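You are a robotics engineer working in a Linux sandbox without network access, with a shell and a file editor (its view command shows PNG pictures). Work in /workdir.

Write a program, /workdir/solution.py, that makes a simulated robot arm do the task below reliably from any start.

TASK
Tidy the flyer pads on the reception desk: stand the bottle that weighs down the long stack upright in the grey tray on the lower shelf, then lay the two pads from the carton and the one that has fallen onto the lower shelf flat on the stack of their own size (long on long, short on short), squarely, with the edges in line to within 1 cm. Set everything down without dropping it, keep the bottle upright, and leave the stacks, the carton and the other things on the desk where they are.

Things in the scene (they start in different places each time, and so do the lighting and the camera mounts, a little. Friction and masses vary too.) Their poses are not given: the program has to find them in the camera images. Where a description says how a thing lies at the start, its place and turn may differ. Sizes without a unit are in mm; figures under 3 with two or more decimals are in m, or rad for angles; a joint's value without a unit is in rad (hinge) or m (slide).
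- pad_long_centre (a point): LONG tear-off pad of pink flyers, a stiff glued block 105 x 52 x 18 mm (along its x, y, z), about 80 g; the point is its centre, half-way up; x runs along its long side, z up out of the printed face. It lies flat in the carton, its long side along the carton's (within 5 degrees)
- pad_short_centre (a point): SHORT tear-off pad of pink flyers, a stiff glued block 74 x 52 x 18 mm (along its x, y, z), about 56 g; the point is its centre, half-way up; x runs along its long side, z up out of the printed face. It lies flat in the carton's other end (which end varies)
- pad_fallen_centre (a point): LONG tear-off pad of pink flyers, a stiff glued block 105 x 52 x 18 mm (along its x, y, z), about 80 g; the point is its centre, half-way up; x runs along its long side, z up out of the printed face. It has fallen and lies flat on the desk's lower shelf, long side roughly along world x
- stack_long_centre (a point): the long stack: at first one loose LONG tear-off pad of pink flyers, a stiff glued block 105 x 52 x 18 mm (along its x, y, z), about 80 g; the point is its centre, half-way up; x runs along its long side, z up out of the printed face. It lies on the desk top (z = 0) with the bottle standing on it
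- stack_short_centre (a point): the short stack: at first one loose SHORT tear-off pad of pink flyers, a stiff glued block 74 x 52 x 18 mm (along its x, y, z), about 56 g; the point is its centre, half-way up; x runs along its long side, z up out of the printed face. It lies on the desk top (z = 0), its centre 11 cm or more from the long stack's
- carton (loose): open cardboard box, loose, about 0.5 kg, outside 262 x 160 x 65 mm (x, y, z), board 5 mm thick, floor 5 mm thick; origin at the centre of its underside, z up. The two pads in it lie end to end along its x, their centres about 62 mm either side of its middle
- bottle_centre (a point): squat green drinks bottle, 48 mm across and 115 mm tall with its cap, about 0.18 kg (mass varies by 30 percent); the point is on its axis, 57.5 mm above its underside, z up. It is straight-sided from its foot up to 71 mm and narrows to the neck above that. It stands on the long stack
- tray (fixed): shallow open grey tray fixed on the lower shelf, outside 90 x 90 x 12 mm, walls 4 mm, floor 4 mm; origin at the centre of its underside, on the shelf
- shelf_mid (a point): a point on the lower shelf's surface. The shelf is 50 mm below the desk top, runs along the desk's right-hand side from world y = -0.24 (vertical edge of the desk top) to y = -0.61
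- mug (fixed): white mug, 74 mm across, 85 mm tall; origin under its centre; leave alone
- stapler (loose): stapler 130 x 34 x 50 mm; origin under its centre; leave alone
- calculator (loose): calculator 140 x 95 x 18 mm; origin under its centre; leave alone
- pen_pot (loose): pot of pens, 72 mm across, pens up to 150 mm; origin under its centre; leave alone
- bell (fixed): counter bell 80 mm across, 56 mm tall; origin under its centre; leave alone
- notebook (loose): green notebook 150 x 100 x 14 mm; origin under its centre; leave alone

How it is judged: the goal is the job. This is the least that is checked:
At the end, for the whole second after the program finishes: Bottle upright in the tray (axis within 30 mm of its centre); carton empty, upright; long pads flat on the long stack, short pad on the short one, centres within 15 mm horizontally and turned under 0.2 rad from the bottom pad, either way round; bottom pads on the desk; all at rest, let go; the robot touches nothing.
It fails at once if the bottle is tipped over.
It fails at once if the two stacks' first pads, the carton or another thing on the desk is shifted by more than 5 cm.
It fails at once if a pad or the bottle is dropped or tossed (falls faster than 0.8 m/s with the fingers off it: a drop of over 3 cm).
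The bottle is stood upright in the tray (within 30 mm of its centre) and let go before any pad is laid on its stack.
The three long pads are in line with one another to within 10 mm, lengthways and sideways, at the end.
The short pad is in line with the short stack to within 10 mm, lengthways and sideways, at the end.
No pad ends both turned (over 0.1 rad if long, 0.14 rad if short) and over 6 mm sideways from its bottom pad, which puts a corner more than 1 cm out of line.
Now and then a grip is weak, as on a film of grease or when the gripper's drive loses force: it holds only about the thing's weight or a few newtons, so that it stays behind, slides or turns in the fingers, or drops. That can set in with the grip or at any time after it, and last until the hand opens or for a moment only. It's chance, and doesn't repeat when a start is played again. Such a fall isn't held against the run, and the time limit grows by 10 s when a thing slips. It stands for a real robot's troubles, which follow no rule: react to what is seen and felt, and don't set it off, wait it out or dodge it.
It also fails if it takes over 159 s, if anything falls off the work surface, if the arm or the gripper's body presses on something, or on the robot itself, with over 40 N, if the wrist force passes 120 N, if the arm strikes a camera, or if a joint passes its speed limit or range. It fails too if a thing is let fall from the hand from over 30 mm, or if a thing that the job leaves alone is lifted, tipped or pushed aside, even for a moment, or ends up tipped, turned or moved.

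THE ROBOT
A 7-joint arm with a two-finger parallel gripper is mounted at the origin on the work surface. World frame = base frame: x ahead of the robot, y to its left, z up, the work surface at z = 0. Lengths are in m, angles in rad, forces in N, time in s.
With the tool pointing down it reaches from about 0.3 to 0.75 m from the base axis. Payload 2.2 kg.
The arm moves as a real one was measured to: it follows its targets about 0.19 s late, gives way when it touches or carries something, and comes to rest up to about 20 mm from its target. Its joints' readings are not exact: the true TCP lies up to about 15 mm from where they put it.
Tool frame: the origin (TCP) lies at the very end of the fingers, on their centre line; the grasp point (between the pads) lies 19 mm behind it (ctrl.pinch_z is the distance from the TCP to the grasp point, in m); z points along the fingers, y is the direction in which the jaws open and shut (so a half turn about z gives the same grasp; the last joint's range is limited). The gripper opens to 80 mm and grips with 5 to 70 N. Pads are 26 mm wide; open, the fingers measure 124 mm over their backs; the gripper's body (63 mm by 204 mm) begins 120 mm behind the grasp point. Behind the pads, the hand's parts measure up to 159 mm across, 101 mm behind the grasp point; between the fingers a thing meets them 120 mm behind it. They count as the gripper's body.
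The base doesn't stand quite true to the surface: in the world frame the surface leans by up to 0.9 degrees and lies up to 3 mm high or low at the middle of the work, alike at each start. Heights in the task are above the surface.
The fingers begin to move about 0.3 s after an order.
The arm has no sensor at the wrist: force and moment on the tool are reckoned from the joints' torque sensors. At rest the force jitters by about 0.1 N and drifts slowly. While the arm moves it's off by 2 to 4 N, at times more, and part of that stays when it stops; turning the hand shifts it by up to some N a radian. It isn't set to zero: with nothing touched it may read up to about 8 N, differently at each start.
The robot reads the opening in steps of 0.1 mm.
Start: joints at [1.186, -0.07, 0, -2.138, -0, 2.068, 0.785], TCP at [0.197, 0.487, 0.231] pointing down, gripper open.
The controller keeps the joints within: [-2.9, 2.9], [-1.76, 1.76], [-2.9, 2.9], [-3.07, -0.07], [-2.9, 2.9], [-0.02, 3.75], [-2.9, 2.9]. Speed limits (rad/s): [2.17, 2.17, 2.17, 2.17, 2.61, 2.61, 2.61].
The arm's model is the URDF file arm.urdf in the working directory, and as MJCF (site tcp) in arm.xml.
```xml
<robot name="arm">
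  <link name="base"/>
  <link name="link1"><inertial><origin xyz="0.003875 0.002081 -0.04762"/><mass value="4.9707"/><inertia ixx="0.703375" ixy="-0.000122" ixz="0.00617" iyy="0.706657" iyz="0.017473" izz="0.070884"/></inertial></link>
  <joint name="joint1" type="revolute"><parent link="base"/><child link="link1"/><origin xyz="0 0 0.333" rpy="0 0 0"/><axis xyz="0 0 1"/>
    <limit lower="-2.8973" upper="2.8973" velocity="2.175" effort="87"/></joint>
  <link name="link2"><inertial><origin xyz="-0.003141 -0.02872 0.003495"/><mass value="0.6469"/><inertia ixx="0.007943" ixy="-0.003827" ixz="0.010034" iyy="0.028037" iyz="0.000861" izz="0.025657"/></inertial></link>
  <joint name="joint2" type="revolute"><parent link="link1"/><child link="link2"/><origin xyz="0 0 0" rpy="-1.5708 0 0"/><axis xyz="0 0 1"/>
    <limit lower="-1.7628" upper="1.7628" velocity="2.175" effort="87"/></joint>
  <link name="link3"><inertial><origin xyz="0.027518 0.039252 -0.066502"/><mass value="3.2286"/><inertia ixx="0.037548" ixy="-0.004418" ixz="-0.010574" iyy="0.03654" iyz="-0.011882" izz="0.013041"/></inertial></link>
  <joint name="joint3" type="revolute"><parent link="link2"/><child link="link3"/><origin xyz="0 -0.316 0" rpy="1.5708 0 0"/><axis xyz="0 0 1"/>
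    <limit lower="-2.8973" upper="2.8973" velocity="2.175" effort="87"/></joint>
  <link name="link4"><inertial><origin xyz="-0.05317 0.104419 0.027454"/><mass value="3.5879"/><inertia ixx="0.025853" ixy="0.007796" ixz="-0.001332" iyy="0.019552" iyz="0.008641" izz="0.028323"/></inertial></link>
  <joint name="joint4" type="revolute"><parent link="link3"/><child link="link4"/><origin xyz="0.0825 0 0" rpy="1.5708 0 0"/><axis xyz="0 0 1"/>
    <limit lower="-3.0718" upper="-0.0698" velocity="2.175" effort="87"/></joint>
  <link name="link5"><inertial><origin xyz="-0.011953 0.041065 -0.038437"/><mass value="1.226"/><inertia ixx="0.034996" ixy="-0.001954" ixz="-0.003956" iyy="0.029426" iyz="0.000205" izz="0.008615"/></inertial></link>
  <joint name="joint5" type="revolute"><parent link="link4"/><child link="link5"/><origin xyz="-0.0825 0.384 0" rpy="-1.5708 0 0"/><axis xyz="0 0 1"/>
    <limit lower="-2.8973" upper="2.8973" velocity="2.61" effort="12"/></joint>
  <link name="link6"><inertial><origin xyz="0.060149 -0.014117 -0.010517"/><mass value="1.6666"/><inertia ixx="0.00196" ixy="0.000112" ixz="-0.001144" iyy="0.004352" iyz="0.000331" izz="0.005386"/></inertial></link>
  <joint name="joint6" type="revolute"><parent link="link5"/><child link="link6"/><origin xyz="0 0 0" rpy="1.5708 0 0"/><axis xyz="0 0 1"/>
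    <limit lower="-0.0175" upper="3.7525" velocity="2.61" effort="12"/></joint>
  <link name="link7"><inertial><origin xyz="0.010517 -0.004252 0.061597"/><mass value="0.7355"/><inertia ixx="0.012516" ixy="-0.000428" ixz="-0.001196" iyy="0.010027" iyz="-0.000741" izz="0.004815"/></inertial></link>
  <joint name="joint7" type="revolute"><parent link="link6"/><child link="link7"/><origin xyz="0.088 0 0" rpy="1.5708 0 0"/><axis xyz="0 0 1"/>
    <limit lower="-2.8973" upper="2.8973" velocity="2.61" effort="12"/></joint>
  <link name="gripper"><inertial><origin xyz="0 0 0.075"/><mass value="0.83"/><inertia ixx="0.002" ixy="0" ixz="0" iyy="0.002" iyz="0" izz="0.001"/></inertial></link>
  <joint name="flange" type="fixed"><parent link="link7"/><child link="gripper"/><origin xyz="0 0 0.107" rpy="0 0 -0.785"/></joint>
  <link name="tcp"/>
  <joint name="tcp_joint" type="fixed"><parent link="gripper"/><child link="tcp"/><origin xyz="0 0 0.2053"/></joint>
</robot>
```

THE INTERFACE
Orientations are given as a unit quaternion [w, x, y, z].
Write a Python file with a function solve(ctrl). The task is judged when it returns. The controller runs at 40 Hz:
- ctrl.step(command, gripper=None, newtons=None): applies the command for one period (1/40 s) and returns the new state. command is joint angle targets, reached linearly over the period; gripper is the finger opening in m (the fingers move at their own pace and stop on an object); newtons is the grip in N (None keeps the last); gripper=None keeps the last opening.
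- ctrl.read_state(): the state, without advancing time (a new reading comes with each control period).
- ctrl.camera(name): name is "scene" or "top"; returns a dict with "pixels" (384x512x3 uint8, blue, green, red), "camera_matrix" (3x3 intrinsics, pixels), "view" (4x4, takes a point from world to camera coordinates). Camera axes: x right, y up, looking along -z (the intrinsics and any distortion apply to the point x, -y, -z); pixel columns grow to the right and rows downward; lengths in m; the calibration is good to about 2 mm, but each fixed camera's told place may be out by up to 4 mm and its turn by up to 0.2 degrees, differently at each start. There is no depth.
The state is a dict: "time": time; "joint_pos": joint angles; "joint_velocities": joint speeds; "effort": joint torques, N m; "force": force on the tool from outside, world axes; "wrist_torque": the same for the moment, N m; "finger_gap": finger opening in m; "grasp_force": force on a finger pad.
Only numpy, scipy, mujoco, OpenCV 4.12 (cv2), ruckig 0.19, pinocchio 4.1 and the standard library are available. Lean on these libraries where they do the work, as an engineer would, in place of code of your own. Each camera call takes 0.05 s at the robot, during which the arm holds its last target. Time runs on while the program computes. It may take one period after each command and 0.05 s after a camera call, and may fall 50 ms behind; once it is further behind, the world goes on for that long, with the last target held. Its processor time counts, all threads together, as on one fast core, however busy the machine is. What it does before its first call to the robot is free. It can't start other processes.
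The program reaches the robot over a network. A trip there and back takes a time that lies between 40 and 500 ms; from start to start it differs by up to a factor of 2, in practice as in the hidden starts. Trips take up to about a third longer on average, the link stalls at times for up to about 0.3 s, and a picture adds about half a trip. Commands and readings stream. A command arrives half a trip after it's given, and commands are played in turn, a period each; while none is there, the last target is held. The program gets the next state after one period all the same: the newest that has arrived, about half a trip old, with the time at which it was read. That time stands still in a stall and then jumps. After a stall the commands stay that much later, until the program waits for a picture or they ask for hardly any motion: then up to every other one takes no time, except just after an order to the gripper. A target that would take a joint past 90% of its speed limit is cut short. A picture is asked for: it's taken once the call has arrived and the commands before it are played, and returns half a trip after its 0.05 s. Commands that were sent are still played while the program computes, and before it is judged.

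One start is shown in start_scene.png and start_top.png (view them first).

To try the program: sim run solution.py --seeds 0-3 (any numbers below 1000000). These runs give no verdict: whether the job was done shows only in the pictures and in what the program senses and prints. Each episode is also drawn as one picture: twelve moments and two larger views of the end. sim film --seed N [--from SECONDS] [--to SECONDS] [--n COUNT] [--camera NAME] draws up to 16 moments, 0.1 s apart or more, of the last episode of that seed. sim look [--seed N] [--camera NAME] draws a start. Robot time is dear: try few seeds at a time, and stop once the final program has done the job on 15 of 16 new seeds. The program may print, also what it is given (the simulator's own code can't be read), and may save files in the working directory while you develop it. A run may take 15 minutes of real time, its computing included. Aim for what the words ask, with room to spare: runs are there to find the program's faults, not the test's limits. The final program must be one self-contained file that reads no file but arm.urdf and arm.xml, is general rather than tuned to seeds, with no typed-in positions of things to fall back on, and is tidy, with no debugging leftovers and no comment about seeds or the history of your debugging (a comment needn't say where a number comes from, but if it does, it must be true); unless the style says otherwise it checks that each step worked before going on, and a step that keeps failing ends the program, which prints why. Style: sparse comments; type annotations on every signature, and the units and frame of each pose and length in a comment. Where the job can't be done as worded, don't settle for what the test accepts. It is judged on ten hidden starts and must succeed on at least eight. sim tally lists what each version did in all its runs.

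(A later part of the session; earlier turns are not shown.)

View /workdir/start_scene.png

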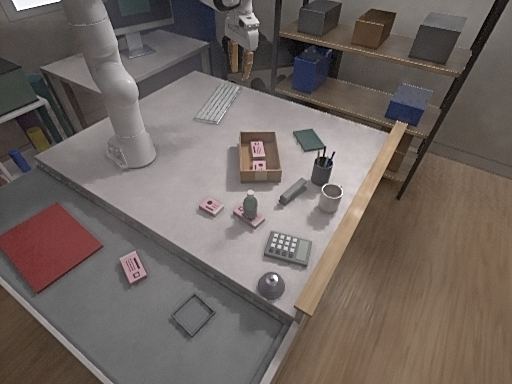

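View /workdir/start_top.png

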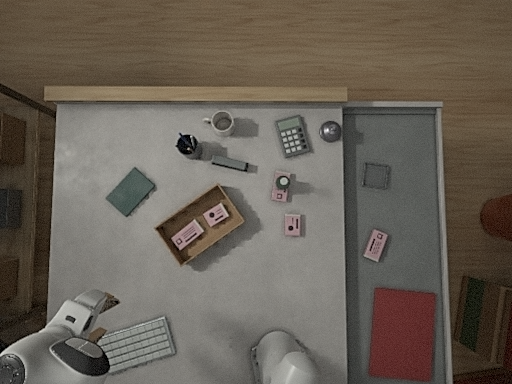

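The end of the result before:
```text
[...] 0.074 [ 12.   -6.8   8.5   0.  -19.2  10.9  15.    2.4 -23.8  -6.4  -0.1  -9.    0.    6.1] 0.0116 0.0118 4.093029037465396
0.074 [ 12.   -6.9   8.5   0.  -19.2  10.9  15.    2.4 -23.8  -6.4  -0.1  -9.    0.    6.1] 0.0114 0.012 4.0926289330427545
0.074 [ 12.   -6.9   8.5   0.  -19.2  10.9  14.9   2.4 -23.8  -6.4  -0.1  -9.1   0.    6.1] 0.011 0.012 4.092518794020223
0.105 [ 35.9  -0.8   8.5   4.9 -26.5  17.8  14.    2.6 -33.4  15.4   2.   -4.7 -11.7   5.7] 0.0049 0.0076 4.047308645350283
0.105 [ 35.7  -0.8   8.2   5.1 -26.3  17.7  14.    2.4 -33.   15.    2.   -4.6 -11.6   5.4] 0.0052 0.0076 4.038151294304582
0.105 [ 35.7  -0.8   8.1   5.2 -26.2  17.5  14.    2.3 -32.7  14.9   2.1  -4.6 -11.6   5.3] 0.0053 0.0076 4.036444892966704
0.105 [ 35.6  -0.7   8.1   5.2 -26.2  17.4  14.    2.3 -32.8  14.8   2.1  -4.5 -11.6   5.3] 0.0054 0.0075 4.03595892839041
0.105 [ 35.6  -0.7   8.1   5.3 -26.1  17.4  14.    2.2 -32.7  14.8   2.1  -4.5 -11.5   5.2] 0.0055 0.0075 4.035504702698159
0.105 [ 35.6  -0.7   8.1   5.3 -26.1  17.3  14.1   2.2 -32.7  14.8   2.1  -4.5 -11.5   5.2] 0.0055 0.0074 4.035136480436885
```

```bash
cd /workdir; python - <<'E'
s=open('dev/src/a_head.py').read()
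a=s.index('        faces = [("paper", block((0.031');b=s.index('    return faces + [("glue"')
s=s[:a]+'''        faces = [("paper", block((0.0305, 0.0409), (-0.0059, 0.0045))),
                 ("ink", block((0.0275, 0.0439), (-0.0089, 0.0075))),
                 ("ink", block((-0.0262, 0.0175), (0.0117, 0.0163)))]
        faces += [("text", block((-0.033, 0.015), (y - 0.001, y + 0.001)))
                  for y in (0.002, -0.0046, -0.0116)]
    else:
        faces = [("ink", ring(0.0085, 0.0, 0.012, -0.0069)),
                 ("ink", block((-0.0192, 0.0109), (0.0125, 0.0173)))]
        faces += [("text", block((-0.0238, -0.0064), (y - 0.001, y + 0.001)))
                  for y in (0.000, -0.009)]
'''+s[b:]
s=s.replace("0.006 - length / 2","0.0057 - length / 2")
a=s.index('def bottle_faces');b=s.index('def bottle_body')
s=s[:a]+'''def bottle_faces() -> list[Face]:
    lid, shoulder = ring(0.0113, BOTTLE_HEIGHT), ring(BOTTLE_RADIUS, 0.069)
    return [("lid", lid), ("cap", np.r_[lid, ring(0.0113, 0.1005)]),
            ("shoulder", np.r_[ring(0.007, 0.093), ring(0.0155, 0.0845), shoulder])] + [
        (name, np.r_[shoulder, ring(BOTTLE_RADIUS, z)])
        for name, z in (("glass", 0.057), ("label", 0.0103), ("foot", 0.0))]


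'''+s[b:]
s=s.replace("ring(BOTTLE_RADIUS, 0.08), ring(0.014, BOTTLE_HEIGHT)","ring(BOTTLE_RADIUS, 0.075), ring(0.012, BOTTLE_HEIGHT)")
open('dev/src/a_head.py','w').write(s)

s=open('dev/src/b_vision.py').read()
s=s.replace('''        self.grey = self.image.mean(axis=2)
''','''        self.grey = self.image.mean(axis=2)
        # Brightness against the surroundings: print stands out, the edges of shadows do not.
        paper = cv2.morphologyEx(self.grey, cv2.MORPH_CLOSE, np.ones((8, 8)), anchor=(4, 4))
        self.unshaded = (self.grey + 1) / (paper + 1)
''').replace("np.ones((8, 8)), anchor=(4, 4))","np.ones((7, 7)))")
s=s.replace("picture.rectify(picture.grey, guess, half) for guess in guesses]) / 150","picture.rectify(picture.unshaded, guess, half) for guess in guesses])")
s=s.replace('"glue": 1.1','"glue": 1.0')
s=s.replace('''                reach: float) -> tuple[float, Pose]:
    """Best correlation of a pad's print within `reach` (m) of the guesses, and its pose."""
''','''                reach: float, in_view: float = 0.4) -> tuple[float, Pose]:
    """Best correlation of a pad's print within `reach` (m) of the guesses, and its pose.

    The score falls off when less than the share `in_view` of the face can be seen.
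    """
''').replace("count / (0.4 * template.size))","count / (in_view * template.size)) ** 2")
open('dev/src/b_vision.py','w').write(s)

s=open('dev/src/d_find.py').read()
s=s.replace("float(np.clip(size - 0.035, 0.02, 0.07)))","float(np.clip(size - 0.035, 0.02, 0.07)), 0.75)")
s=s.replace("shoulder, cap = at_height(AREA, z + 0.08)","shoulder, cap = at_height(AREA, z + 0.068)")
s=s.replace("fit_pose(views, bottle_faces, best[1],","fit_pose(views, lambda eye: bottle_faces(), best[1],")
a=s.index("def align_cameras")
s=s[:a]+'''def find_height(top: Picture, scene: Picture, pad: Pad, hidden: list[Array]) -> Pose:
    """Full pose of a pad found from above; unchanged if the scene camera cannot make it out."""
    clear = scene.clear_of(hidden)
    floor = pad.pose.translation[Z]
    guesses = [top.camera.slide(pad.pose, z) for z in floor + np.arange(0, 0.125, 0.003)]
    score, pose = match_print(scene, clear, pad.length, guesses, 0.002)
    if score < GOOD_MATCH:
        return pad.pose
    return fit_pad([(top, top.clear_of([])), (scene, clear)], Pad(pad.length, pose),
                   {**ON_PLANE, Z: 0.01, ROLL: 0.3, PITCH: 0.3})


def find_held_pad(scene: Picture, expected: Pad, hidden: list[Array], below: list[Pad]) -> Pose:
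    """The pad in the fingers, which may have slid or swung about the jaws' axis."""
    clear = scene.clear_of(hidden)
    for pitches in ([0.0], np.arange(-0.9, 0.91, 0.15)):
        guesses = [expected.pose * twist([0, 0, 0, 0, pitch, 0]) for pitch in pitches]
        score, pose = match_print(scene, clear, expected.length, guesses, 0.022)
        if score > 0.8:
            break
    if score < GOOD_MATCH:
        raise StepFailed("the pad is not where it should be in the fingers")
    return fit_pad([(scene, clear)], Pad(expected.length, pose),
                   {X: 0.01, Y: 0.01, YAW: 0.02, PITCH: 0.1}, below)


def find_held_bottle(scene: Picture, expected: Pose, hidden: list[Array]) -> Pose:
    """The bottle in the fingers, which may have slid down or swung."""
    drops = np.arange(0.0, 0.07, 0.003)
    shoulders = scene.camera.project(apply(expected, block((0,), (0,), 0.068 - drops)))
    columns, rows = np.round(shoulders).astype(int).T
    green = cv2.blur(-scene.magenta, (9, 9))[rows, columns]
    if green.max() < 0.015:
        raise StepFailed("the bottle is not between the fingers")
    start = expected * flat_pose(0, 0, -drops[np.argmax(green)])
    return fit_pose([(scene, scene.clear_of(hidden))], lambda eye: bottle_faces(), start,
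                    {X: 0.002, Y: 0.002, Z: 0.01, ROLL: 0.05, PITCH: 0.05})


'''+open('dev/src/c_fing.py').read()+s[a:]
open('dev/src/d_find.py','w').write(s)
E
rm dev/src/c_fing.py
cat > dev/src/e_arm.py <<'E'
# ---------------------------------------------------------------- the arm

PERIOD = 1 / 40
LAG = 0.7  # longest wait from giving a command to reading its effect, s

# The arm behaves as a spring and damper to its target, at the joints and at the flange, with dry
# friction in the joints. Fitted to recorded motions; SI units, the flange's along world axes.
JOINT_STIFFNESS = np.array([40.0, 30, 50, 25, 35, 25, 10])
JOINT_DAMPING = np.array([5.3, 6.8, 5.3, 5.6, 3.3, 2.0, 1.0])
FLANGE_STIFFNESS = np.array([400.0] * 3 + [15.0] * 3)
FLANGE_DAMPING = np.array([37.0] * 3 + [2.0] * 3)
FRICTION = np.array([0.76, 0.78, 0.74, 0.85, 0.72, 0.85, 0.455])
FRICTION_PER_LOAD = np.array([0.0, 0.012, 0.0, 0.005, 0.0, 0.0, 0.0])
TORQUE_BIAS = np.array([0.05, 0.07, 0.05, -0.65, 0.09, 0.04, 0.07])
ROTOR_INERTIA = np.array([0.161, 0.236, 0.154, 0.104, 0.0567, 0.0485, 0.033])
HAND_WEIGHT, HAND_MOMENT = 3.5, np.array([-0.24, -0.14, 0.0])  # not borne by the controller; N, N m
FLANGE_TO_TCP = 0.2053  # m

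FAST, STEADY, SLOW = 0.50, 0.25, 0.06  # peak speeds of the tool, m/s
POINTING_DOWN, HALF_TURN = twist([0, 0, 0, np.pi, 0, 0]), twist([0, 0, 0, 0, 0, np.pi])
Leg = tuple[Pose, float]  # pose of the tool to be reached, and peak speed in m/s


class Kinematics:
    """The arm's geometry, corrected by where its fingers have been seen and have touched."""

    # One sigma of the joints' offsets (rad) and of the base's shift (m) and turn (rad).
    SIGMAS = np.array([0.007] * 7 + [0.004] * 3 + [0.006] * 3)

    def __init__(self) -> None:
        self.model = pin.buildModelFromUrdf("arm.urdf")
        self.data = self.model.createData()
        self.tcp = self.model.getFrameId("tcp")
        self.base = Pose.Identity()
        self.correction = np.zeros(13)
        self.observations: list[tuple[Array, Callable[[Pose], Array]]] = []

    def nominal(self, joints: Array) -> Pose:
        """The tool in the robot's own frame."""
        pin.forwardKinematics(self.model, self.data, joints)
        return pin.updateFramePlacement(self.model, self.data, self.tcp)

    def jacobian(self, joints: Array) -> Array:
        return pin.computeFrameJacobian(self.model, self.data, joints, self.tcp,
                                        pin.LOCAL_WORLD_ALIGNED)

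    def tool(self, joints: Array, correction: Array | None = None) -> Pose:
        correction = self.correction if correction is None else correction
        return self.base * twist(correction[7:]) * self.nominal(joints + correction[:7])

    def solve(self, tool: Pose, joints: Array) -> Array:
        """Joint readings near `joints` that put the tool there, without turning joint 3."""
        goal = (self.base * twist(self.correction[7:])).inverse() * tool
        joints = joints + self.correction[:7]
        for _ in range(20):
            now = self.nominal(joints)
            error = np.r_[goal.translation - now.translation,
                          pin.log3(goal.rotation @ now.rotation.T)]
            if np.abs(error).max() < 1e-7:
                return joints - self.correction[:7]
            jacobian = self.jacobian(joints) * [1, 1, 0, 1, 1, 1, 1]
            joints = joints + jacobian.T @ np.linalg.solve(
                jacobian @ jacobian.T + 1e-7 * np.eye(6), error)
        raise StepFailed("a pose is out of reach")

    def observe(self, joints: Array, misfit: Callable[[Pose], Array]) -> None:
        """Add a measurement, as the tool's misfit in sigmas, and refit the correction."""
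        self.observations.append((joints.copy(), misfit))

        def misfits(scaled: Array) -> Array:
            return np.concatenate([scaled] + [measure(self.tool(readings, scaled * self.SIGMAS))
                                              for readings, measure in self.observations])

        self.correction = self.SIGMAS * least_squares(
            misfits, self.correction / self.SIGMAS, loss="soft_l1", f_scale=2, ftol=1e-4).x


class Arm:
    def __init__(self, ctrl: Any, kinematics: Kinematics) -> None:
        self.ctrl, self.kinematics = ctrl, kinematics
        self.state = ctrl.read_state()
        self.planned = self.joints
        self.sliding = np.zeros(7)  # share of each joint's friction being cancelled
        self.free_force = np.array(self.state["force"])  # reading with nothing touched, N
        self.load = 0.0  # weight in the fingers, N
        self.held_width = 0.0  # m; 0 when no grip is being watched

    @property
    def joints(self) -> Array:
        return np.array(self.state["joint_pos"])

    @property
    def gap(self) -> float:
        return float(self.state["finger_gap"])

    @property
    def tool(self) -> Pose:
        return self.kinematics.tool(self.joints)

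    def command(self, joints: Array, speeds: Array, accelerations: Array) -> Array:
        """The target that makes the sprung, sticky arm follow this motion."""
        model, data = self.kinematics.model, self.kinematics.data
        rotation = self.kinematics.nominal(joints).rotation.copy()
        jacobian = self.kinematics.jacobian(joints)
        jacobian[:3] += pin.skew(rotation[:, Z] * FLANGE_TO_TCP) @ jacobian[3:]
        gravity = pin.computeGeneralizedGravity(model, data, joints).copy()
        self.sliding += np.clip(np.clip(speeds / 0.004, -1, 1) - self.sliding, -0.5, 0.5)
        weight = np.r_[0, 0, HAND_WEIGHT + self.load, np.cross(rotation @ HAND_MOMENT, [0, 0, 1])]
        torque = (pin.rnea(model, data, joints, speeds, accelerations) - gravity
                  + ROTOR_INERTIA * accelerations + JOINT_DAMPING * speeds + TORQUE_BIAS
                  + (FRICTION + FRICTION_PER_LOAD * np.abs(gravity)) * self.sliding
                  + jacobian.T @ (FLANGE_DAMPING * (jacobian @ speeds) + weight))
        stiffness = np.diag(JOINT_STIFFNESS) + jacobian.T * FLANGE_STIFFNESS @ jacobian
        return joints + np.linalg.solve(stiffness, torque)

    def hold(self, seconds: float, gap: float | None = None, newtons: float | None = None) -> None:
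        for _ in range(round(seconds / PERIOD)):
            target = self.command(self.planned, np.zeros(7), np.zeros(7))
            self.state = self.ctrl.step(target, gap, newtons)
            gap = newtons = None

    def settle(self) -> None:
        """Wait until the readings show the arm at rest, then plan on from where it is."""
        start = self.state["time"]
        while self.state["time"] < start + LAG or (
                np.abs(self.state["joint_velocities"]).max() > 0.02
                and self.state["time"] < start + 3 * LAG):
            self.hold(PERIOD)
        self.planned = self.joints

    def look(self, camera: str) -> dict[str, Array]:
        self.hold(0.15)
        shot = self.ctrl.camera(camera)
        self.state = self.ctrl.read_state()
        self.planned = self.joints
        return shot

    def plan(self, legs: Sequence[Leg], stretch: float = 1.0) -> Array:
        """Joint readings, one row a period, along straight legs with rounded corners."""
        pose = origin = self.kinematics.tool(self.planned)
        pieces, end, previous = [], 0.0, 0.0
        for goal, speed in legs:
            shift = goal.translation - pose.translation
            turn = pin.log3(goal.rotation @ pose.rotation.T)
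            distance, angle = np.linalg.norm(shift), np.linalg.norm(turn)
            duration = stretch * max(0.3, 1.875 * distance / speed, np.sqrt(4.0 * distance),
                                     1.3 * angle, np.sqrt(1.2 * angle))
            start = end - 0.25 * min(duration, previous)
            pieces.append((start, duration, np.r_[shift, turn]))
            pose, end, previous = goal, start + duration, duration
        path = [self.planned]
        for now in np.arange(PERIOD, end + PERIOD, PERIOD):
            position, rotation = origin.translation.copy(), origin.rotation
            for start, duration, change in pieces:
                u = min(max((now - start) / duration, 0.0), 1.0)
                done = change * u ** 3 * (10 - 15 * u + 6 * u * u)
                position, rotation = position + done[:3], pin.exp3(done[3:]) @ rotation
            path.append(self.kinematics.solve(Pose(rotation, position), path[-1]))
        model, path = self.kinematics.model, np.array(path)
        if np.any(path < model.lowerPositionLimit + 0.08) or np.any(
                path > model.upperPositionLimit - 0.08):
            raise StepFailed("a pose is beyond a joint's range")
        haste = np.max(np.abs(np.diff(path, axis=0)) / PERIOD / model.velocityLimit) / 0.62
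        return self.plan(legs, stretch * haste * 1.02) if haste > 1 else path

    def move(self, *legs: Leg, guarded: bool = True) -> None:
        """Follow the legs; stop if the grip is lost or, when guarded, something is struck."""
        path = self.plan(legs)
        path = np.r_[path[:1], path, path[-1:]]
        speeds = np.gradient(path, PERIOD, axis=0)
        for joints, speed, acceleration in zip(path, speeds, np.gradient(speeds, PERIOD, axis=0)):
            self.state = self.ctrl.step(self.command(joints, speed, acceleration))
            self.planned = joints
            self.check_grip()
            if guarded and np.linalg.norm(self.state["force"] - self.free_force) > 22:
                self.planned = self.joints
                raise StepFailed("the hand ran into something")

    def touch_down(self, *legs: Leg, press: float = 0.007) -> None:
        """Follow the legs, go on downward by `press` (m) at a time until blocked, and ease off."""
        *approach, (goal, speed) = legs
        for _ in range(4):
            goal = shifted(goal, z=-press)
            self.move(*approach, (goal, speed))
            self.settle()
            self.check_grip()
            if self.tool.translation[Z] > goal.translation[Z] + 0.003:
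                return
            approach = []
        raise StepFailed("no surface was felt where one should be")

    def check_grip(self) -> None:
        if self.gap < self.held_width - 0.003:
            raise StepFailed("the thing slipped in the fingers")

    def work_fingers(self, gap: float, newtons: float | None = None) -> None:
        self.hold(PERIOD, gap, newtons)
        start, gaps = self.state["time"], []
        while self.state["time"] < start + LAG + 0.3 or (
                np.ptp(gaps[-4:]) > 0.0005 and self.state["time"] < start + 3):
            self.hold(PERIOD)
            gaps.append(self.gap)
        self.planned = self.joints

    def grip(self, width: float, weight: float) -> None:
        self.work_fingers(0.0, GRIP_FORCE)
        if abs(self.gap - width) > 0.004:
            raise StepFailed(f"the fingers closed to {self.gap:.3f} m, not {width:.3f} m")
        if self.state["grasp_force"] < GRIP_FORCE / 3:
            raise StepFailed("the grip is weak")
        self.held_width, self.load = self.gap, weight

    def release(self, gap: float) -> None:
        self.held_width = self.load = 0.0
        for _ in range(3):
            self.work_fingers(gap)
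            if self.gap > gap - 0.004:
                return
        raise GiveUp("the fingers do not open")

    def handier(self, tool: Pose) -> Pose:
        """The pose or its half turn, whichever suits the last joint better."""
        now = self.kinematics.tool(self.planned)
        swing = np.arctan2(*tool.translation[1::-1]) - np.arctan2(*now.translation[1::-1])

        def cost(option: Pose) -> float:
            turn = (yaw_of(option) - yaw_of(now) + np.pi) % (2 * np.pi) - np.pi
            last_joint = abs(self.planned[6] + swing - turn)
            return abs(turn) + 0.3 * last_joint + 10 * (last_joint > 2.5)

        return min((tool, tool * HALF_TURN), key=cost)


E
sed -i 's/^LAG = 0.7.*/&\nGRIP_FORCE = 30.0  # N/' dev/src/e_arm.py
cat > dev/src/f_job.py <<'E'
# ---------------------------------------------------------------- room for the fingers


def outline_points(corners: Array) -> Array:
    """Points about 4 mm apart round a closed polygon."""
    return np.vstack([np.linspace(a, b, 2 + int(np.linalg.norm(b - a) / 0.004))
                      for a, b in zip(corners, np.roll(corners, -1, axis=0))])


def rim_points(pose: Pose, length: float, width: float, z: float) -> Array:
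    corners = block((-length / 2, length / 2), (-width / 2, width / 2), (z,))[[0, 1, 3, 2]]
    return apply(pose, outline_points(corners))


def finger_room(tool: Pose, gap: float, obstacles: Array) -> float:
    """Least distance from the fingers to the obstacle points, m; negative when they clash."""
    x, y, z = apply(tool.inverse(), obstacles).T
    outward = np.abs(y) - gap / 2
    thickness = np.interp(-z, FINGER_BACKS, FINGER_THICKNESS)
    return float(np.max([np.abs(x) - FINGER_HALF_WIDTH, -outward, outward - thickness, z],
                        axis=0).min())


def plan_pad_grasp(pad: Pad, obstacles: Array) -> tuple[float, Pose, float]:
    """Least room left round the fingers (m), the tool's pose and the opening (m)."""
    near = np.linalg.norm(obstacles[:, :2] - pad.pose.translation[:2], axis=1)
    obstacles = obstacles[near < max(0.12, near.min() + 0.001)]
    options = []
    for along, aside, gap in product(np.array([0, -0.1, 0.1, -0.2, 0.2]) * pad.length,
                                     (0, -0.002, 0.002, -0.005, 0.005),
                                     (0.076, 0.072, 0.068, 0.064, 0.060)):
        lowest = pad.pose * flat_pose(along, aside, -PAD_HEIGHT) * POINTING_DOWN
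        room = min(finger_room(lowest, gap, obstacles), (gap - PAD_WIDTH) / 2 - abs(aside))
        options.append((room - 0.25 * abs(along), room, lowest, gap))
    _, room, lowest, gap = max(options, key=lambda option: option[0])
    return room, lowest * flat_pose(0, 0, -PAD_GRIP_HEIGHT), gap


# ---------------------------------------------------------------- the job

PAD_GRIP_HEIGHT, BOTTLE_GRIP_HEIGHT = 0.004, 0.030  # of the TCP above the thing's underside, m
PAD_WEIGHTS, BOTTLE_WEIGHT = {LONG: 0.8, SHORT: 0.55}, 1.8  # N
TRAVEL_Z, CARRY_Z = 0.160, 0.105  # of the TCP: above everything, and above all but the pens; m
LOOKOUT_X = 0.29  # the arm drawn back to here hides nothing from the cameras; m
MAX_FAILURES = 6


@dataclass
class Stack:
    length: float  # m
    wanted: int
    pads: list[Pad] = field(default_factory=list)  # bottom first

    def next_pose(self) -> Pose:
        """Where the next pad belongs: over the mean of those already there."""
        base = self.pads[0].pose
        x, y, _ = np.mean([pad.pose.translation for pad in self.pads], axis=0)
        return flat_pose(x, y, PAD_HEIGHT * (len(self.pads) + 1), yaw_of(base))


def out_of_line(pose: Pose, under: Pose, length: float) -> float:
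    """Largest offset of a pad's edges from those of another, m."""
    x, y, _ = np.abs(under.actInv(pose.translation))
    turn = abs(wrap_half_turn(yaw_of(pose) - yaw_of(under)))
    return float(max(x + turn * PAD_WIDTH / 2, y + turn * length / 2))


class Job:
    def __init__(self, ctrl: Any) -> None:
        kinematics = Kinematics()
        self.arm = Arm(ctrl, kinematics)
        self.cameras: dict[str, Camera] = {}
        self.stacks = {LONG: Stack(LONG, 3), SHORT: Stack(SHORT, 2)}
        self.loose: list[Pad] = []
        self.carton = self.tray = self.bottle = self.bottle_start = Pose.Identity()

    # ---- looking

    def picture(self, name: str) -> Picture:
        return Picture(self.arm.look(name)["pixels"], self.cameras[name])

    def all_pads(self) -> list[Pad]:
        return self.loose + [pad for stack in self.stacks.values() for pad in stack.pads]

    def bottle_solid(self) -> Array:
        return apply(self.bottle, bottle_body())

    def carton_solid(self) -> Array:
        return apply(self.carton, block(np.array([-0.5, 0.5]) * CARTON_LENGTH,
                                        np.array([-0.5, 0.5]) * CARTON_WIDTH, (0, CARTON_HEIGHT)))

    def solids(self) -> list[Array]:
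        """The coloured things, the long stack included while the bottle still hides it."""
        solids = [pad.solid() for pad in self.all_pads()] + [self.carton_solid()]
        if not self.stacks[LONG].pads:
            solids.append(apply(self.bottle_start, ring(0.07, 0.0)))
        return solids + [self.bottle_solid()]

    def obstacles(self, but: Pad | None = None) -> Array:
        """Points on the upper edges of whatever the fingers might meet."""
        points = [rim_points(self.carton, CARTON_LENGTH - inset, CARTON_WIDTH - inset,
                             CARTON_HEIGHT) for inset in (0.0, 2 * BOARD)]
        points += [rim_points(self.tray, TRAY_SIZE, TRAY_SIZE, 0.008), self.bottle_solid(),
                   outline_points(block((AREA_MIN[X], AREA_MAX[X]), (DESK_EDGE_Y,)))]
        return np.vstack(points + [rim_points(pad.pose, pad.length, PAD_WIDTH, 0.0)
                                   for pad in self.all_pads() if pad is not but])

    def first_survey(self) -> Picture:
        """Calibrate the cameras against each other and find everything; returns the top view."""
        shots = {name: self.arm.look(name) for name in ("top", "scene")}

        def pictures() -> tuple[Picture, Picture]:
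            return tuple(Picture(shots[name]["pixels"], self.cameras[name]) for name in shots)

        for name, shot in shots.items():
            camera = Camera(shot["camera_matrix"], Pose(np.linalg.inv(shot["view"])))
            camera.saturation = Picture(shot["pixels"], camera).pad_magenta() / PAD_MAGENTA
            self.cameras[name] = camera
        top, scene = pictures()
        self.carton, self.bottle = find_carton(top), find_standing_bottle(top, scene)
        if self.bottle is None:
            raise StepFailed("the bottle was not found")
        clear = scene.clear_of(carton_walls(self.carton, scene.camera.eye) + [self.bottle_solid()])
        pairs = []
        for pad in find_pads_from_above(top, self.carton, [self.bottle_solid()]):
            score, pose = match_print(scene, clear, pad.length, [pad.pose], 0.02, 0.6)
            if score > 0.7 and spacing(pad.pose, self.bottle) > 0.06:
                pairs.append((pad.pose, fit_pad([(scene, clear)], Pad(pad.length, pose), ON_PLANE)))
        if not pairs:
            raise StepFailed("no pad is seen by both cameras")
        self.cameras["top"], self.cameras["scene"], self.arm.kinematics.base = align_cameras(
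            top.camera, scene.camera, pairs)
        top, scene = pictures()
        self.carton, self.tray = find_carton(top), find_tray(scene)
        self.bottle_start = at_height(self.bottle, PAD_HEIGHT)
        self.interpret(top, scene)
        return top

    def survey(self) -> None:
        here = self.arm.tool
        lookout = flat_pose(LOOKOUT_X, np.clip(here.translation[Y], -0.1, 0.15), TRAVEL_Z + 0.04)
        self.arm.move((at_height(here, max(TRAVEL_Z, here.translation[Z])), FAST),
                      (self.arm.handier(lookout * POINTING_DOWN), FAST), guarded=False)
        top, scene = self.picture("top"), self.picture("scene")
        self.arm.free_force = np.array(self.arm.state["force"])
        self.interpret(top, scene)

    def interpret(self, top: Picture, scene: Picture) -> None:
        """Update the bottle, the stacks and the list of loose pads."""
        bottle = find_standing_bottle(top, scene)
        if bottle is None or tilt_of(bottle) > 0.3:
            raise StepFailed("the bottle is not seen standing")
        self.bottle = bottle
        hidden = carton_walls(self.carton, scene.camera.eye) + [self.bottle_solid()]
        self.loose = []
        for pad in find_pads_from_above(top, self.carton, [self.bottle_solid()]):
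            if spacing(pad.pose, bottle) > 0.045:
                pad.pose = find_height(top, scene, pad, hidden)
                self.file_pad(pad, scene, hidden)

    def file_pad(self, pad: Pad, scene: Picture, hidden: list[Array]) -> None:
        """Enter a pad as the top of its stack, or as loose."""
        stack, place = self.stacks[pad.length], pad.pose.translation
        floor = floor_under(place, self.carton)
        level = round((place[Z] - floor) / PAD_HEIGHT) - 1
        height = floor + PAD_HEIGHT * (level + 1)
        is_flat = tilt_of(pad.pose) < 0.13 and abs(place[Z] - height) < 0.006
        if is_flat:
            pad.pose = levelled(scene.camera.slide(pad.pose, height), height)
        if stack.pads:
            on_stack = spacing(pad.pose, stack.pads[0].pose) < 0.045
        else:
            on_stack = pad.length == SHORT or spacing(pad.pose, self.bottle_start) < 0.06
        if is_flat and floor == 0.0 and on_stack and 0 <= level <= len(stack.pads):
            del stack.pads[level:]
            pad.pose = fit_pad([(scene, scene.clear_of(hidden))], pad, ON_PLANE, stack.pads)
            if all(out_of_line(pad.pose, under.pose, pad.length) < 0.0065 for under in stack.pads):
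                stack.pads.append(pad)
                return
        self.loose.append(pad)

    def sight_fingers(self, scene: Picture, also_hidden: Sequence[Array] = ()) -> bool:
        """Correct the kinematics from where the fingers are in the picture."""
        seen = find_fingers(scene, self.arm.tool, self.arm.gap, self.solids() + list(also_hidden))
        if seen is not None:
            pixel = scene.camera.project(seen.translation)
            self.arm.kinematics.observe(
                self.arm.joints, lambda tool: (scene.camera.project(tool.translation) - pixel) / 0.4)
        return seen is not None

    def note_touch(self, z: float) -> None:
        """Correct the kinematics from the fingertips resting on the level z (m)."""
        tips = block((-FINGER_HALF_WIDTH, FINGER_HALF_WIDTH), np.array([-0.5, 0.5]) * self.arm.gap)
        self.arm.kinematics.observe(
            self.arm.joints, lambda tool: np.array([apply(tool, tips)[:, Z].min() - z]) / 0.001)

    # ---- moving

    def facing_camera(self, place: Pose, z: float) -> Pose:
        """The tool over `place` at height z (m), with both fingers in the scene camera's view."""
        x, y, _ = place.translation
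        toward = self.cameras["scene"].eye - place.translation
        return self.arm.handier(flat_pose(x, y, z, np.arctan2(toward[Y], toward[X])) * POINTING_DOWN)

    def bare_spot(self, top: Picture, near: Pose) -> Pose:
        """A patch of empty desk close to `near`, with empty desk behind it too."""
        clear = top.clear_of(self.solids() + [apply(near, ring(0.1, 0.0))]).astype(np.float32)
        grey = np.log(top.grey + 1)

        def cost(spot: Pose) -> float:
            return (spacing(spot, near) + 2 * top.rectify(grey, spot, (0.07, 0.07), 0.005).std()
                    + 5 * (1 - top.rectify(clear, spot, (0.07, 0.07), 0.005).mean()))

        return min((flat_pose(x, y, 0.0) for x in np.arange(LOOKOUT_X + 0.03, 0.5, 0.03)
                    for y in np.arange(DESK_EDGE_Y + 0.08, 0.3, 0.03)), key=cost)

    def calibrate_hand(self, spot: Pose) -> None:
        """See the fingers above the spot, then touch it."""
        arm = self.arm
        arm.hold(PERIOD, 0.074, GRIP_FORCE)
        arm.move((self.facing_camera(spot, TRAVEL_Z + 0.02), FAST),
                 (self.facing_camera(spot, 0.045), STEADY))
        if not self.sight_fingers(self.picture("scene")):
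            raise StepFailed("the fingers were not seen")
        arm.touch_down((at_height(arm.tool, 0.0), SLOW), press=0.010)
        self.note_touch(0.0)

    def bottle_in_tray(self) -> bool:
        x, y, z = np.abs(self.tray.actInv(self.bottle.translation))
        return bool(max(x, y) < 0.02 and z < 0.008 and tilt_of(self.bottle) < 0.12)

    def bottle_goal(self) -> Pose:
        """The tray's centre, or a little off it to leave room for gripping a pad beside it."""
        goal = levelled(self.tray, self.tray.translation[Z])
        for pad in self.loose:
            lack = 0.115 - spacing(pad.pose, self.tray)
            if lack > 0:
                away = (self.tray.translation - pad.pose.translation)[:2]
                goal = shifted(goal, *(min(lack, 0.008) * away / np.linalg.norm(away)))
        return goal

    def look_at_held_bottle(self, grip: Pose) -> Pose:
        """Measure the bottle's pose in the tool frame anew."""
        arm = self.arm
        scene = self.picture("scene")
        arm.check_grip()
        self.bottle = arm.tool * grip
        self.sight_fingers(scene)
        self.bottle = find_held_bottle(scene, arm.tool * grip, hand_solids(arm.tool, arm.gap))
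        return arm.tool.inverse() * self.bottle

    def move_bottle(self) -> None:
        arm = self.arm
        foot = self.bottle.translation[Z]
        arm.hold(PERIOD, 0.076)
        over = self.facing_camera(self.bottle, foot + BOTTLE_HEIGHT + 0.02)
        arm.move((at_height(arm.tool, max(TRAVEL_Z, arm.tool.translation[Z])), FAST),
                 (at_height(over, TRAVEL_Z), FAST), (over, STEADY))
        self.sight_fingers(self.picture("scene"))
        arm.move((over, STEADY), (at_height(over, foot + BOTTLE_GRIP_HEIGHT), 0.15))
        arm.grip(2 * BOTTLE_RADIUS, BOTTLE_WEIGHT)

        grip = arm.tool.inverse() * flat_pose(*arm.tool.translation[:2], foot)
        carry_z = max(foot, PAD_HEIGHT) + 0.02
        arm.move((shifted(arm.tool, z=carry_z - foot), STEADY))
        self.look_at_held_bottle(grip)
        if self.bottle.translation[Z] < carry_z - 0.009 or tilt_of(self.bottle) > 0.15:
            raise StepFailed("the bottle did not come up with the hand")

        goal = flat_pose(*self.bottle_goal().translation, yaw_of(self.bottle))
        arm.move((at_height(goal, carry_z) * grip.inverse(), STEADY),
                 (shifted(goal, z=0.025) * grip.inverse(), STEADY))
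        for _ in range(3):
            seen = self.look_at_held_bottle(grip)
            slip = grip.inverse() * seen
            if np.linalg.norm(slip.translation) > 0.006 or tilt_of(slip) > 0.1:
                grip = seen
            if spacing(self.bottle, goal) < 0.012 and tilt_of(self.bottle) < 0.12:
                break
            arm.move((shifted(goal, z=0.025) * grip.inverse(), STEADY))
        arm.touch_down((shifted(goal, z=0.012) * grip.inverse(), SLOW),
                       (goal * grip.inverse(), SLOW))
        self.look_at_held_bottle(grip)
        if spacing(self.bottle, self.tray) > 0.025 or tilt_of(self.bottle) > 0.2:
            raise StepFailed("the bottle did not come to stand in the tray")
        arm.release(0.074)
        arm.move((shifted(arm.tool, z=BOTTLE_HEIGHT - BOTTLE_GRIP_HEIGHT), STEADY), guarded=False)

    def pick_pad(self, pad: Pad) -> Pose:
        """Grip the pad; returns its pose in the tool frame."""
        arm = self.arm
        room, grasp, gap = plan_pad_grasp(pad, self.obstacles(but=pad))
        grasp = arm.handier(grasp)
        floor = floor_under(pad.pose.translation, self.carton)
        arm.hold(PERIOD, gap)
        arm.move((at_height(grasp, TRAVEL_Z), FAST), (at_height(grasp, 0.11 + floor), FAST))
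        self.sight_fingers(self.picture("scene"))
        approach = [(at_height(grasp, 0.11 + floor), STEADY),
                    (grasp * flat_pose(0, 0, -PAD_HEIGHT), STEADY)]
        if abs(pad.pose.translation[Z] - PAD_HEIGHT - floor) < 0.001:
            arm.touch_down(*approach, (at_height(grasp, floor), SLOW))
            if arm.tool.translation[Z] > floor + 0.010:
                raise StepFailed("a finger landed on something beside the pad")
            self.note_touch(floor)
            arm.move((grasp, SLOW))
        else:
            arm.move(*approach, (grasp, SLOW))
        arm.grip(PAD_WIDTH, PAD_WEIGHTS[pad.length])
        self.loose.remove(pad)
        grip = grasp.inverse() * pad.pose
        grip.translation[Y] = 0.0
        return grip

    def look_at_held_pad(self, stack: Stack, grip: Pose, resting: bool) -> Pose:
        """Measure the pad's pose in the tool frame anew; `resting` if it touches the stack."""
        arm = self.arm
        scene = self.picture("scene")
        arm.check_grip()
        expected = arm.tool * grip
        if resting:
            expected = at_height(expected, stack.next_pose().translation[Z])
        hidden = hand_solids(arm.tool, arm.gap) + [self.bottle_solid()]
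        pose = find_held_pad(scene, Pad(stack.length, expected), hidden, stack.pads)
        if tilt_of(pose) < 0.06:
            pose = levelled(pose, pose.translation[Z])
        return arm.tool.inverse() * pose

    def lay_pad(self, pad: Pad) -> None:
        arm, stack = self.arm, self.stacks[pad.length]
        grip = self.pick_pad(pad)
        goal = stack.next_pose()
        if not arm.handier(goal * grip.inverse()).isApprox(goal * grip.inverse()):
            goal = goal * HALF_TURN
        arm.move((at_height(arm.tool, CARRY_Z), STEADY),
                 (at_height(goal * grip.inverse(), CARRY_Z), 0.35),
                 (shifted(goal, z=0.018) * grip.inverse(), STEADY))
        grip = self.look_at_held_pad(stack, grip, resting=False)
        for _ in range(3):
            arm.touch_down((shifted(goal, z=0.007) * grip.inverse(), SLOW),
                           (goal * grip.inverse(), SLOW), press=0.006)
            grip = self.look_at_held_pad(stack, grip, resting=True)
            pose = arm.tool * grip
            if out_of_line(pose, goal, pad.length) < 0.003 and tilt_of(pose) < 0.1:
                break
            arm.move((shifted(arm.tool, z=0.007), SLOW))
        else:
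            arm.touch_down((goal * grip.inverse(), SLOW), press=0.006)
        self.let_go(PAD_WIDTH)

    def let_go(self, width: float) -> None:
        """Open the fingers from `width` (m) as far as there is room, up to 10 mm a side."""
        obstacles = self.obstacles()
        gaps = [gap for gap in width + np.array([0.020, 0.016, 0.012])
                if finger_room(self.arm.tool, gap, obstacles[obstacles[:, Z] > self.arm.tool.translation[Z] + 0.002]) > 0.004]
        self.arm.release(min(0.08, gaps[0] if gaps else width + 0.008))

    def recover(self) -> None:
        """After a failed step, set down whatever is still in the fingers and open them."""
        arm = self.arm
        was_carrying, arm.held_width = arm.load > 0, 0.0
        arm.settle()
        if was_carrying and arm.gap > 0.008:
            self.lower_until_blocked()
        if arm.gap < 0.056:
            arm.release(max(arm.gap, PAD_WIDTH) + 0.016)

    def lower_until_blocked(self) -> None:
        arm = self.arm
        while arm.tool.translation[Z] > SHELF_Z and arm.gap > 0.008:
            goal = shifted(arm.tool, z=-0.018)
            arm.move((goal, SLOW), guarded=False)
            arm.settle()
            if arm.tool.translation[Z] > goal.translation[Z] + 0.004:
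                return

    def next_step(self) -> Callable[[], None] | None:
        if not self.bottle_in_tray():
            return self.move_bottle
        todo = [pad for pad in self.loose
                if 0 < len(self.stacks[pad.length].pads) < self.stacks[pad.length].wanted]
        if todo:
            # Pads that lie on something else go first.
            pad = max(todo, key=lambda pad: round(
                pad.pose.translation[Z] - floor_under(pad.pose.translation, self.carton), 3))
            return lambda: self.lay_pad(pad)
        if any(len(stack.pads) != stack.wanted for stack in self.stacks.values()):
            raise StepFailed("a pad is missing from view")
        return None

    def run(self) -> None:
        top = self.first_survey()
        self.calibrate_hand(self.bare_spot(top, self.bottle))
        failures, surveyed = 0, True
        while True:
            try:
                if not surveyed:
                    self.survey()
                surveyed = False
                step = self.next_step()
                if step is None:
                    return
                step()
            except StepFailed as problem:
                failures += 1
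                print(f"{self.arm.state['time']:.0f} s: {problem}")
                self.recover()
                if failures == MAX_FAILURES:
                    raise GiveUp(f"{failures} steps failed, the last because {problem}") from None


def solve(ctrl: Any) -> None:
    cv2.setNumThreads(1)
    try:
        Job(ctrl).run()
    except (StepFailed, GiveUp) as problem:
        print(f"Stopped: {problem}")
    else:
        print("The bottle stands in the tray and the pads are stacked.")
E
cat > dev/build.sh <<'E'
#!/bin/bash
cd /workdir; cat dev/src/[a-f]_*.py > solution.py
cat solution.py dev/trace.py > dev/traced.py
E
cat > dev/trace.py <<'E'

# ======== development tracing
import pickle as _pk, hashlib as _hl, time as _tm, traceback as _tb
np.set_printoptions(precision=4,suppress=True,linewidth=170)
_R={'log':[],'pics':[],'ev':[],'plan':[]}
_J=[None]
def _p(*a):
    t=_J[0].arm.state['time'] if _J[0] else 0
    _R['ev'].append(f'{t:6.1f} '+' '.join(str(x) for x in a))
def _f(T): return f'{np.round(T.translation*1000,1)} yaw {yaw_of(T):.3f} tilt {min(tilt_of(T),np.pi-tilt_of(T)):.3f}'
class _C:
    def __init__(s,c): s.c=c
    def step(s,q,g=None,n=None):
        st=s.c.step(q,g,n);_R['log'].append((np.array(q),st));_R['plan'].append(_J[0].arm.planned.copy());return st
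    def read_state(s): return s.c.read_state()
    def camera(s,n):
        c=s.c.camera(n);_R['pics'].append((n,c,s.c.read_state()));_p('pic',len(_R['pics'])-1,n,'track',np.round(1000*(_J[0].arm.kinematics.tool(s.c.read_state()['joint_pos']).translation-_J[0].arm.kinematics.tool(_J[0].arm.planned).translation),1));return c
def _wrap(o,n,post):
    f=o[n] if isinstance(o,dict) else getattr(o,n)
    def g(*a,**k):
        t=_tm.process_time();r=f(*a,**k);post(r,_tm.process_time()-t,*a,**k);return r
    if isinstance(o,dict):o[n]=g
    else:setattr(o,n,g)
_G=globals();_R['calls']=[]
def _cams(): return {n:(c.intrinsics,c.pose.homogeneous,c.saturation) for n,c in _J[0].cameras.items()}
def _int(r,dt,j,*a):
    _R['cams']=_cams()
    _p(f'SURVEY {dt:.2f}s bottle',_f(j.bottle),'tray off',np.round(1000*j.tray.actInv(j.bottle.translation),1))
    for s in j.stacks.values():
        for p in s.pads:_p('   stack',p.length,_f(p.pose),'off',np.round(1000*s.pads[0].pose.actInv(p.pose.translation)[:2],1),round(wrap_half_turn(yaw_of(p.pose)-yaw_of(s.pads[0].pose)),3))
    for p in j.loose:_p('   loose',p.length,_f(p.pose))
_wrap(Job,'interpret',_int)
def _ff(r,dt,pic,exp,*a):
    _p('fingers',None if r is None else np.round(pic.camera.project(r.translation)-pic.camera.project(exp.translation),2))
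    if r is not None:_R['calls'].append(('fingers',len(_R['pics'])-1,r.homogeneous,a[0]))
_wrap(_G,'find_fingers',_ff)
def _hp(r,dt,pic,exp,hid,below):
    _p(f'held pad {dt:.2f}s',_f(r),'vs exp',np.round(1000*(r.translation-exp.pose.translation),1),round(yaw_of(r)-yaw_of(exp.pose),3),'score %.2f'%match_print(pic,pic.clear_of(hid),exp.length,[r],.002)[0],'off',np.round(1000*below[0].pose.actInv(r.translation)[:2],1) if below else '')
    _R['calls'].append(('pad',len(_R['pics'])-1,r.homogeneous,exp.length,exp.pose.homogeneous,hid,[b.pose.homogeneous for b in below]))
_wrap(_G,'find_held_pad',_hp)
def _hb(r,dt,pic,exp,hid):
    _p(f'held bottle {dt:.2f}s',_f(r),'vs exp',np.round(1000*(r.translation-exp.translation),1));_R['calls'].append(('bottle',len(_R['pics'])-1,r.homogeneous,exp.homogeneous,hid))
_wrap(_G,'find_held_bottle',_hb)
_wrap(_G,'plan_pad_grasp',lambda r,dt,p,o:_p(f'grasp {dt:.2f}s room {r[0]*1000:.1f} gap',r[2],np.round(1000*p.pose.actInv(r[1].translation),1)))
_wrap(Arm,'touch_down',lambda r,dt,a,*l,**k:_p('touch off',np.round(1000*(a.tool.translation-l[-1][0].translation),1),'F',np.round(a.state['force']-a.free_force,1)))
_wrap(Arm,'work_fingers',lambda r,dt,a,*l:_p('fingers ->',l,round(a.gap,4),round(a.state['grasp_force'],1)))
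_wrap(Kinematics,'observe',lambda r,dt,k,*a:_p(f'   calib {dt:.2f}s',np.round(np.concatenate([m(k.tool(q)) for q,m in k.observations]),1)))
_solve=solve
_init=Job.__init__
def _i(s,c): _init(s,c);_J[0]=s
Job.__init__=_i
_pr=print
def print(*a): _p('>>>',*a);_pr(*a)
def solve(ctrl):
    try:_solve(_C(ctrl))
    except BaseException:
        _p(_tb.format_exc());_pr(_tb.format_exc()[-600:]);raise
    finally:
        h=_hl.md5(_R['pics'][0][1]['view'].tobytes()).hexdigest()[:6]
        k=_J[0].arm.kinematics;_p('corr',k.correction)
        _pk.dump(_R,open(f'dev/data/r_{h}.pkl','wb'));open(f'dev/data/r_{h}.txt','w').write('\n'.join(_R['ev'])+'\n');_pr('trace',h)
E
chmod +x dev/build.sh; dev/build.sh
cat > dev/t3.py <<'E'
import sys;sys.path[:0]=['dev','.']
from common import *
import solution as S,time
cv2.setNumThreads(1)
class Fake:
    def __init__(s,p):s.p=p
    def read_state(s):return s.p[0][2]
    def step(s,*a):return s.p[0][2]
    def camera(s,n):return [c for m,c,_ in s.p if m==n][0]
for k,p in enumerate(starts()):
    j=S.Job(Fake(p));t=time.process_time();top=j.first_survey();t=time.process_time()-t
    sp=j.bare_spot(top,j.bottle)
    print(k+1,round(t,2),'bottle',j.bottle.translation,round(S.tilt_of(j.bottle),3),'spot',sp.translation[:2],'stacks',[len(s.pads) for s in j.stacks.values()],'loose',[(p.length,round(float(p.pose.translation[2]),4),round(S.tilt_of(p.pose),2),round(1000*S.plan_pad_grasp(p,j.obstacles(p))[0])) for p in j.loose])
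E
OMP_NUM_THREADS=1 python dev/t3.py
```

```text
1 1.42 bottle [ 0.5449 -0.0722  0.0178] 0.032 spot [ 0.35 -0.04] stacks [0, 1] loose [(0.105, -0.032, 0.0, 12), (0.105, 0.023, 0.0, 10), (0.074, 0.023, 0.0, 7)]
2 1.16 bottle [0.4529 0.0529 0.0166] 0.008 spot [ 0.41 -0.13] stacks [0, 1] loose [(0.105, -0.032, 0.0, 12), (0.105, 0.023, 0.0, 8), (0.074, 0.023, 0.0, 10)]
3 1.12 bottle [ 0.5303  0.5748 -0.0622] 0.104 spot [ 0.32 -0.01] stacks [0, 1] loose [(0.105, -0.032, 0.0, 12), (0.105, 0.023, 0.0, 10), (0.074, 0.023, 0.0, 8)]
4 0.98 bottle [0.4983 0.0794 0.0176] 0.035 spot [ 0.5 -0.1] stacks [0, 1] loose [(0.105, -0.032, 0.0, 12), (0.105, 0.023, 0.0, 9), (0.074, 0.023, 0.0, 8)]
5 1.15 bottle [ 0.5877  0.5875 -0.0691] 0.064 spot [0.32 0.29] stacks [0, 1] loose [(0.105, 0.023, 0.0, 8), (0.105, -0.032, 0.0, 12), (0.074, 0.023, 0.0, 8)]
6 1.03 bottle [ 0.4671 -0.1507  0.0171] 0.003 spot [ 0.32 -0.01] stacks [0, 1] loose [(0.105, -0.032, 0.0, 12), (0.105, 0.023, 0.0, 8), (0.074, 0.023, 0.0, 9)]
7 1.18 bottle [ 0.6078 -0.0804  0.0176] 0.004 spot [ 0.41 -0.07] stacks [0, 1] loose [(0.105, -0.032, 0.0, 12), (0.105, 0.023, 0.0, 8), (0.074, 0.023, 0.0, 8)]
8 1.11 bottle [ 0.7489  0.5803 -0.0612] 0.042 spot [0.35 0.29] stacks [0, 1] loose [(0.105, -0.032, 0.0, 12), (0.105, 0.023, 0.0, 10), (0.074, 0.023, 0.0, 8)]
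9 1.18 bottle [ 0.4649 -0.1519  0.0171] 0.033 spot [0.35 0.02] stacks [0, 1] loose [(0.105, 0.023, 0.0, 7), (0.105, -0.032, 0.0, 6), (0.074, 0.023, 0.0, 7)]
10 1.38 bottle [0.4704 0.0558 0.0147] 0.009 spot [ 0.47 -0.13] stacks [0, 1] loose [(0.105, 0.023, 0.0, 9), (0.105, -0.032, 0.0, 12), (0.074, 0.0167, 0.14, 3)]
11 1.17 bottle [ 0.4171 -0.0485  0.0178] 0.01 spot [0.32 0.14] stacks [0, 1] loose [(0.105, -0.032, 0.0, 12), (0.105, 0.023, 0.0, 9), (0.074, 0.023, 0.0, 9)]
12 1.08 bottle [ 0.437  -0.1454  0.0172] 0.018 spot [0.32 0.02] stacks [0, 1] loose [(0.105, 0.023, 0.0, 10), (0.105, -0.032, 0.0, 12), (0.074, 0.023, 0.0, 7), (0.074, 0.018, 0.0, 12)]
13 1.04 bottle [ 0.5493 -0.0901  0.0173] 0.019 spot [0.38 0.02] stacks [0, 1] loose [(0.105, 0.023, 0.0, 8), (0.105, -0.032, 0.0, 12), (0.074, 0.023, 0.0, 7)]
14 1.17 bottle [ 0.4708  0.6067 -0.0689] 0.076 spot [0.38 0.29] stacks [0, 1] loose [(0.105, -0.032, 0.0, 12), (0.105, 0.023, 0.0, 8), (0.074, 0.023, 0.0, 8)]
15 1.04 bottle [ 0.5189  0.6008 -0.0664] 0.06 spot [0.32 0.29] stacks [0, 1] loose [(0.105, 0.023, 0.0, 10), (0.105, -0.032, 0.0, 10), (0.074, 0.023, 0.0, 10)]
16 1.08 bottle [ 0.5443 -0.1048  0.0163] 0.021 spot [ 0.35 -0.13] stacks [0, 1] loose [(0.105, 0.023, 0.0, 9), (0.105, -0.032, 0.0, 12), (0.074, 0.023, 0.0, 10)]
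17 1.01 bottle [0.5877 0.0168 0.0206] 0.017 spot [ 0.41 -0.01] stacks [0, 1] loose [(0.105, 0.023, 0.0, 8), (0.105, -0.032, 0.0, 12), (0.074, 0.023, 0.0, 9)]
18 1.19 bottle [ 0.5362  0.5476 -0.063 ] 0.105 spot [0.32 0.05] stacks [0, 1] loose [(0.105, -0.032, 0.0, 12), (0.105, 0.023, 0.0, 9), (0.074, 0.023, 0.0, 10)]
```

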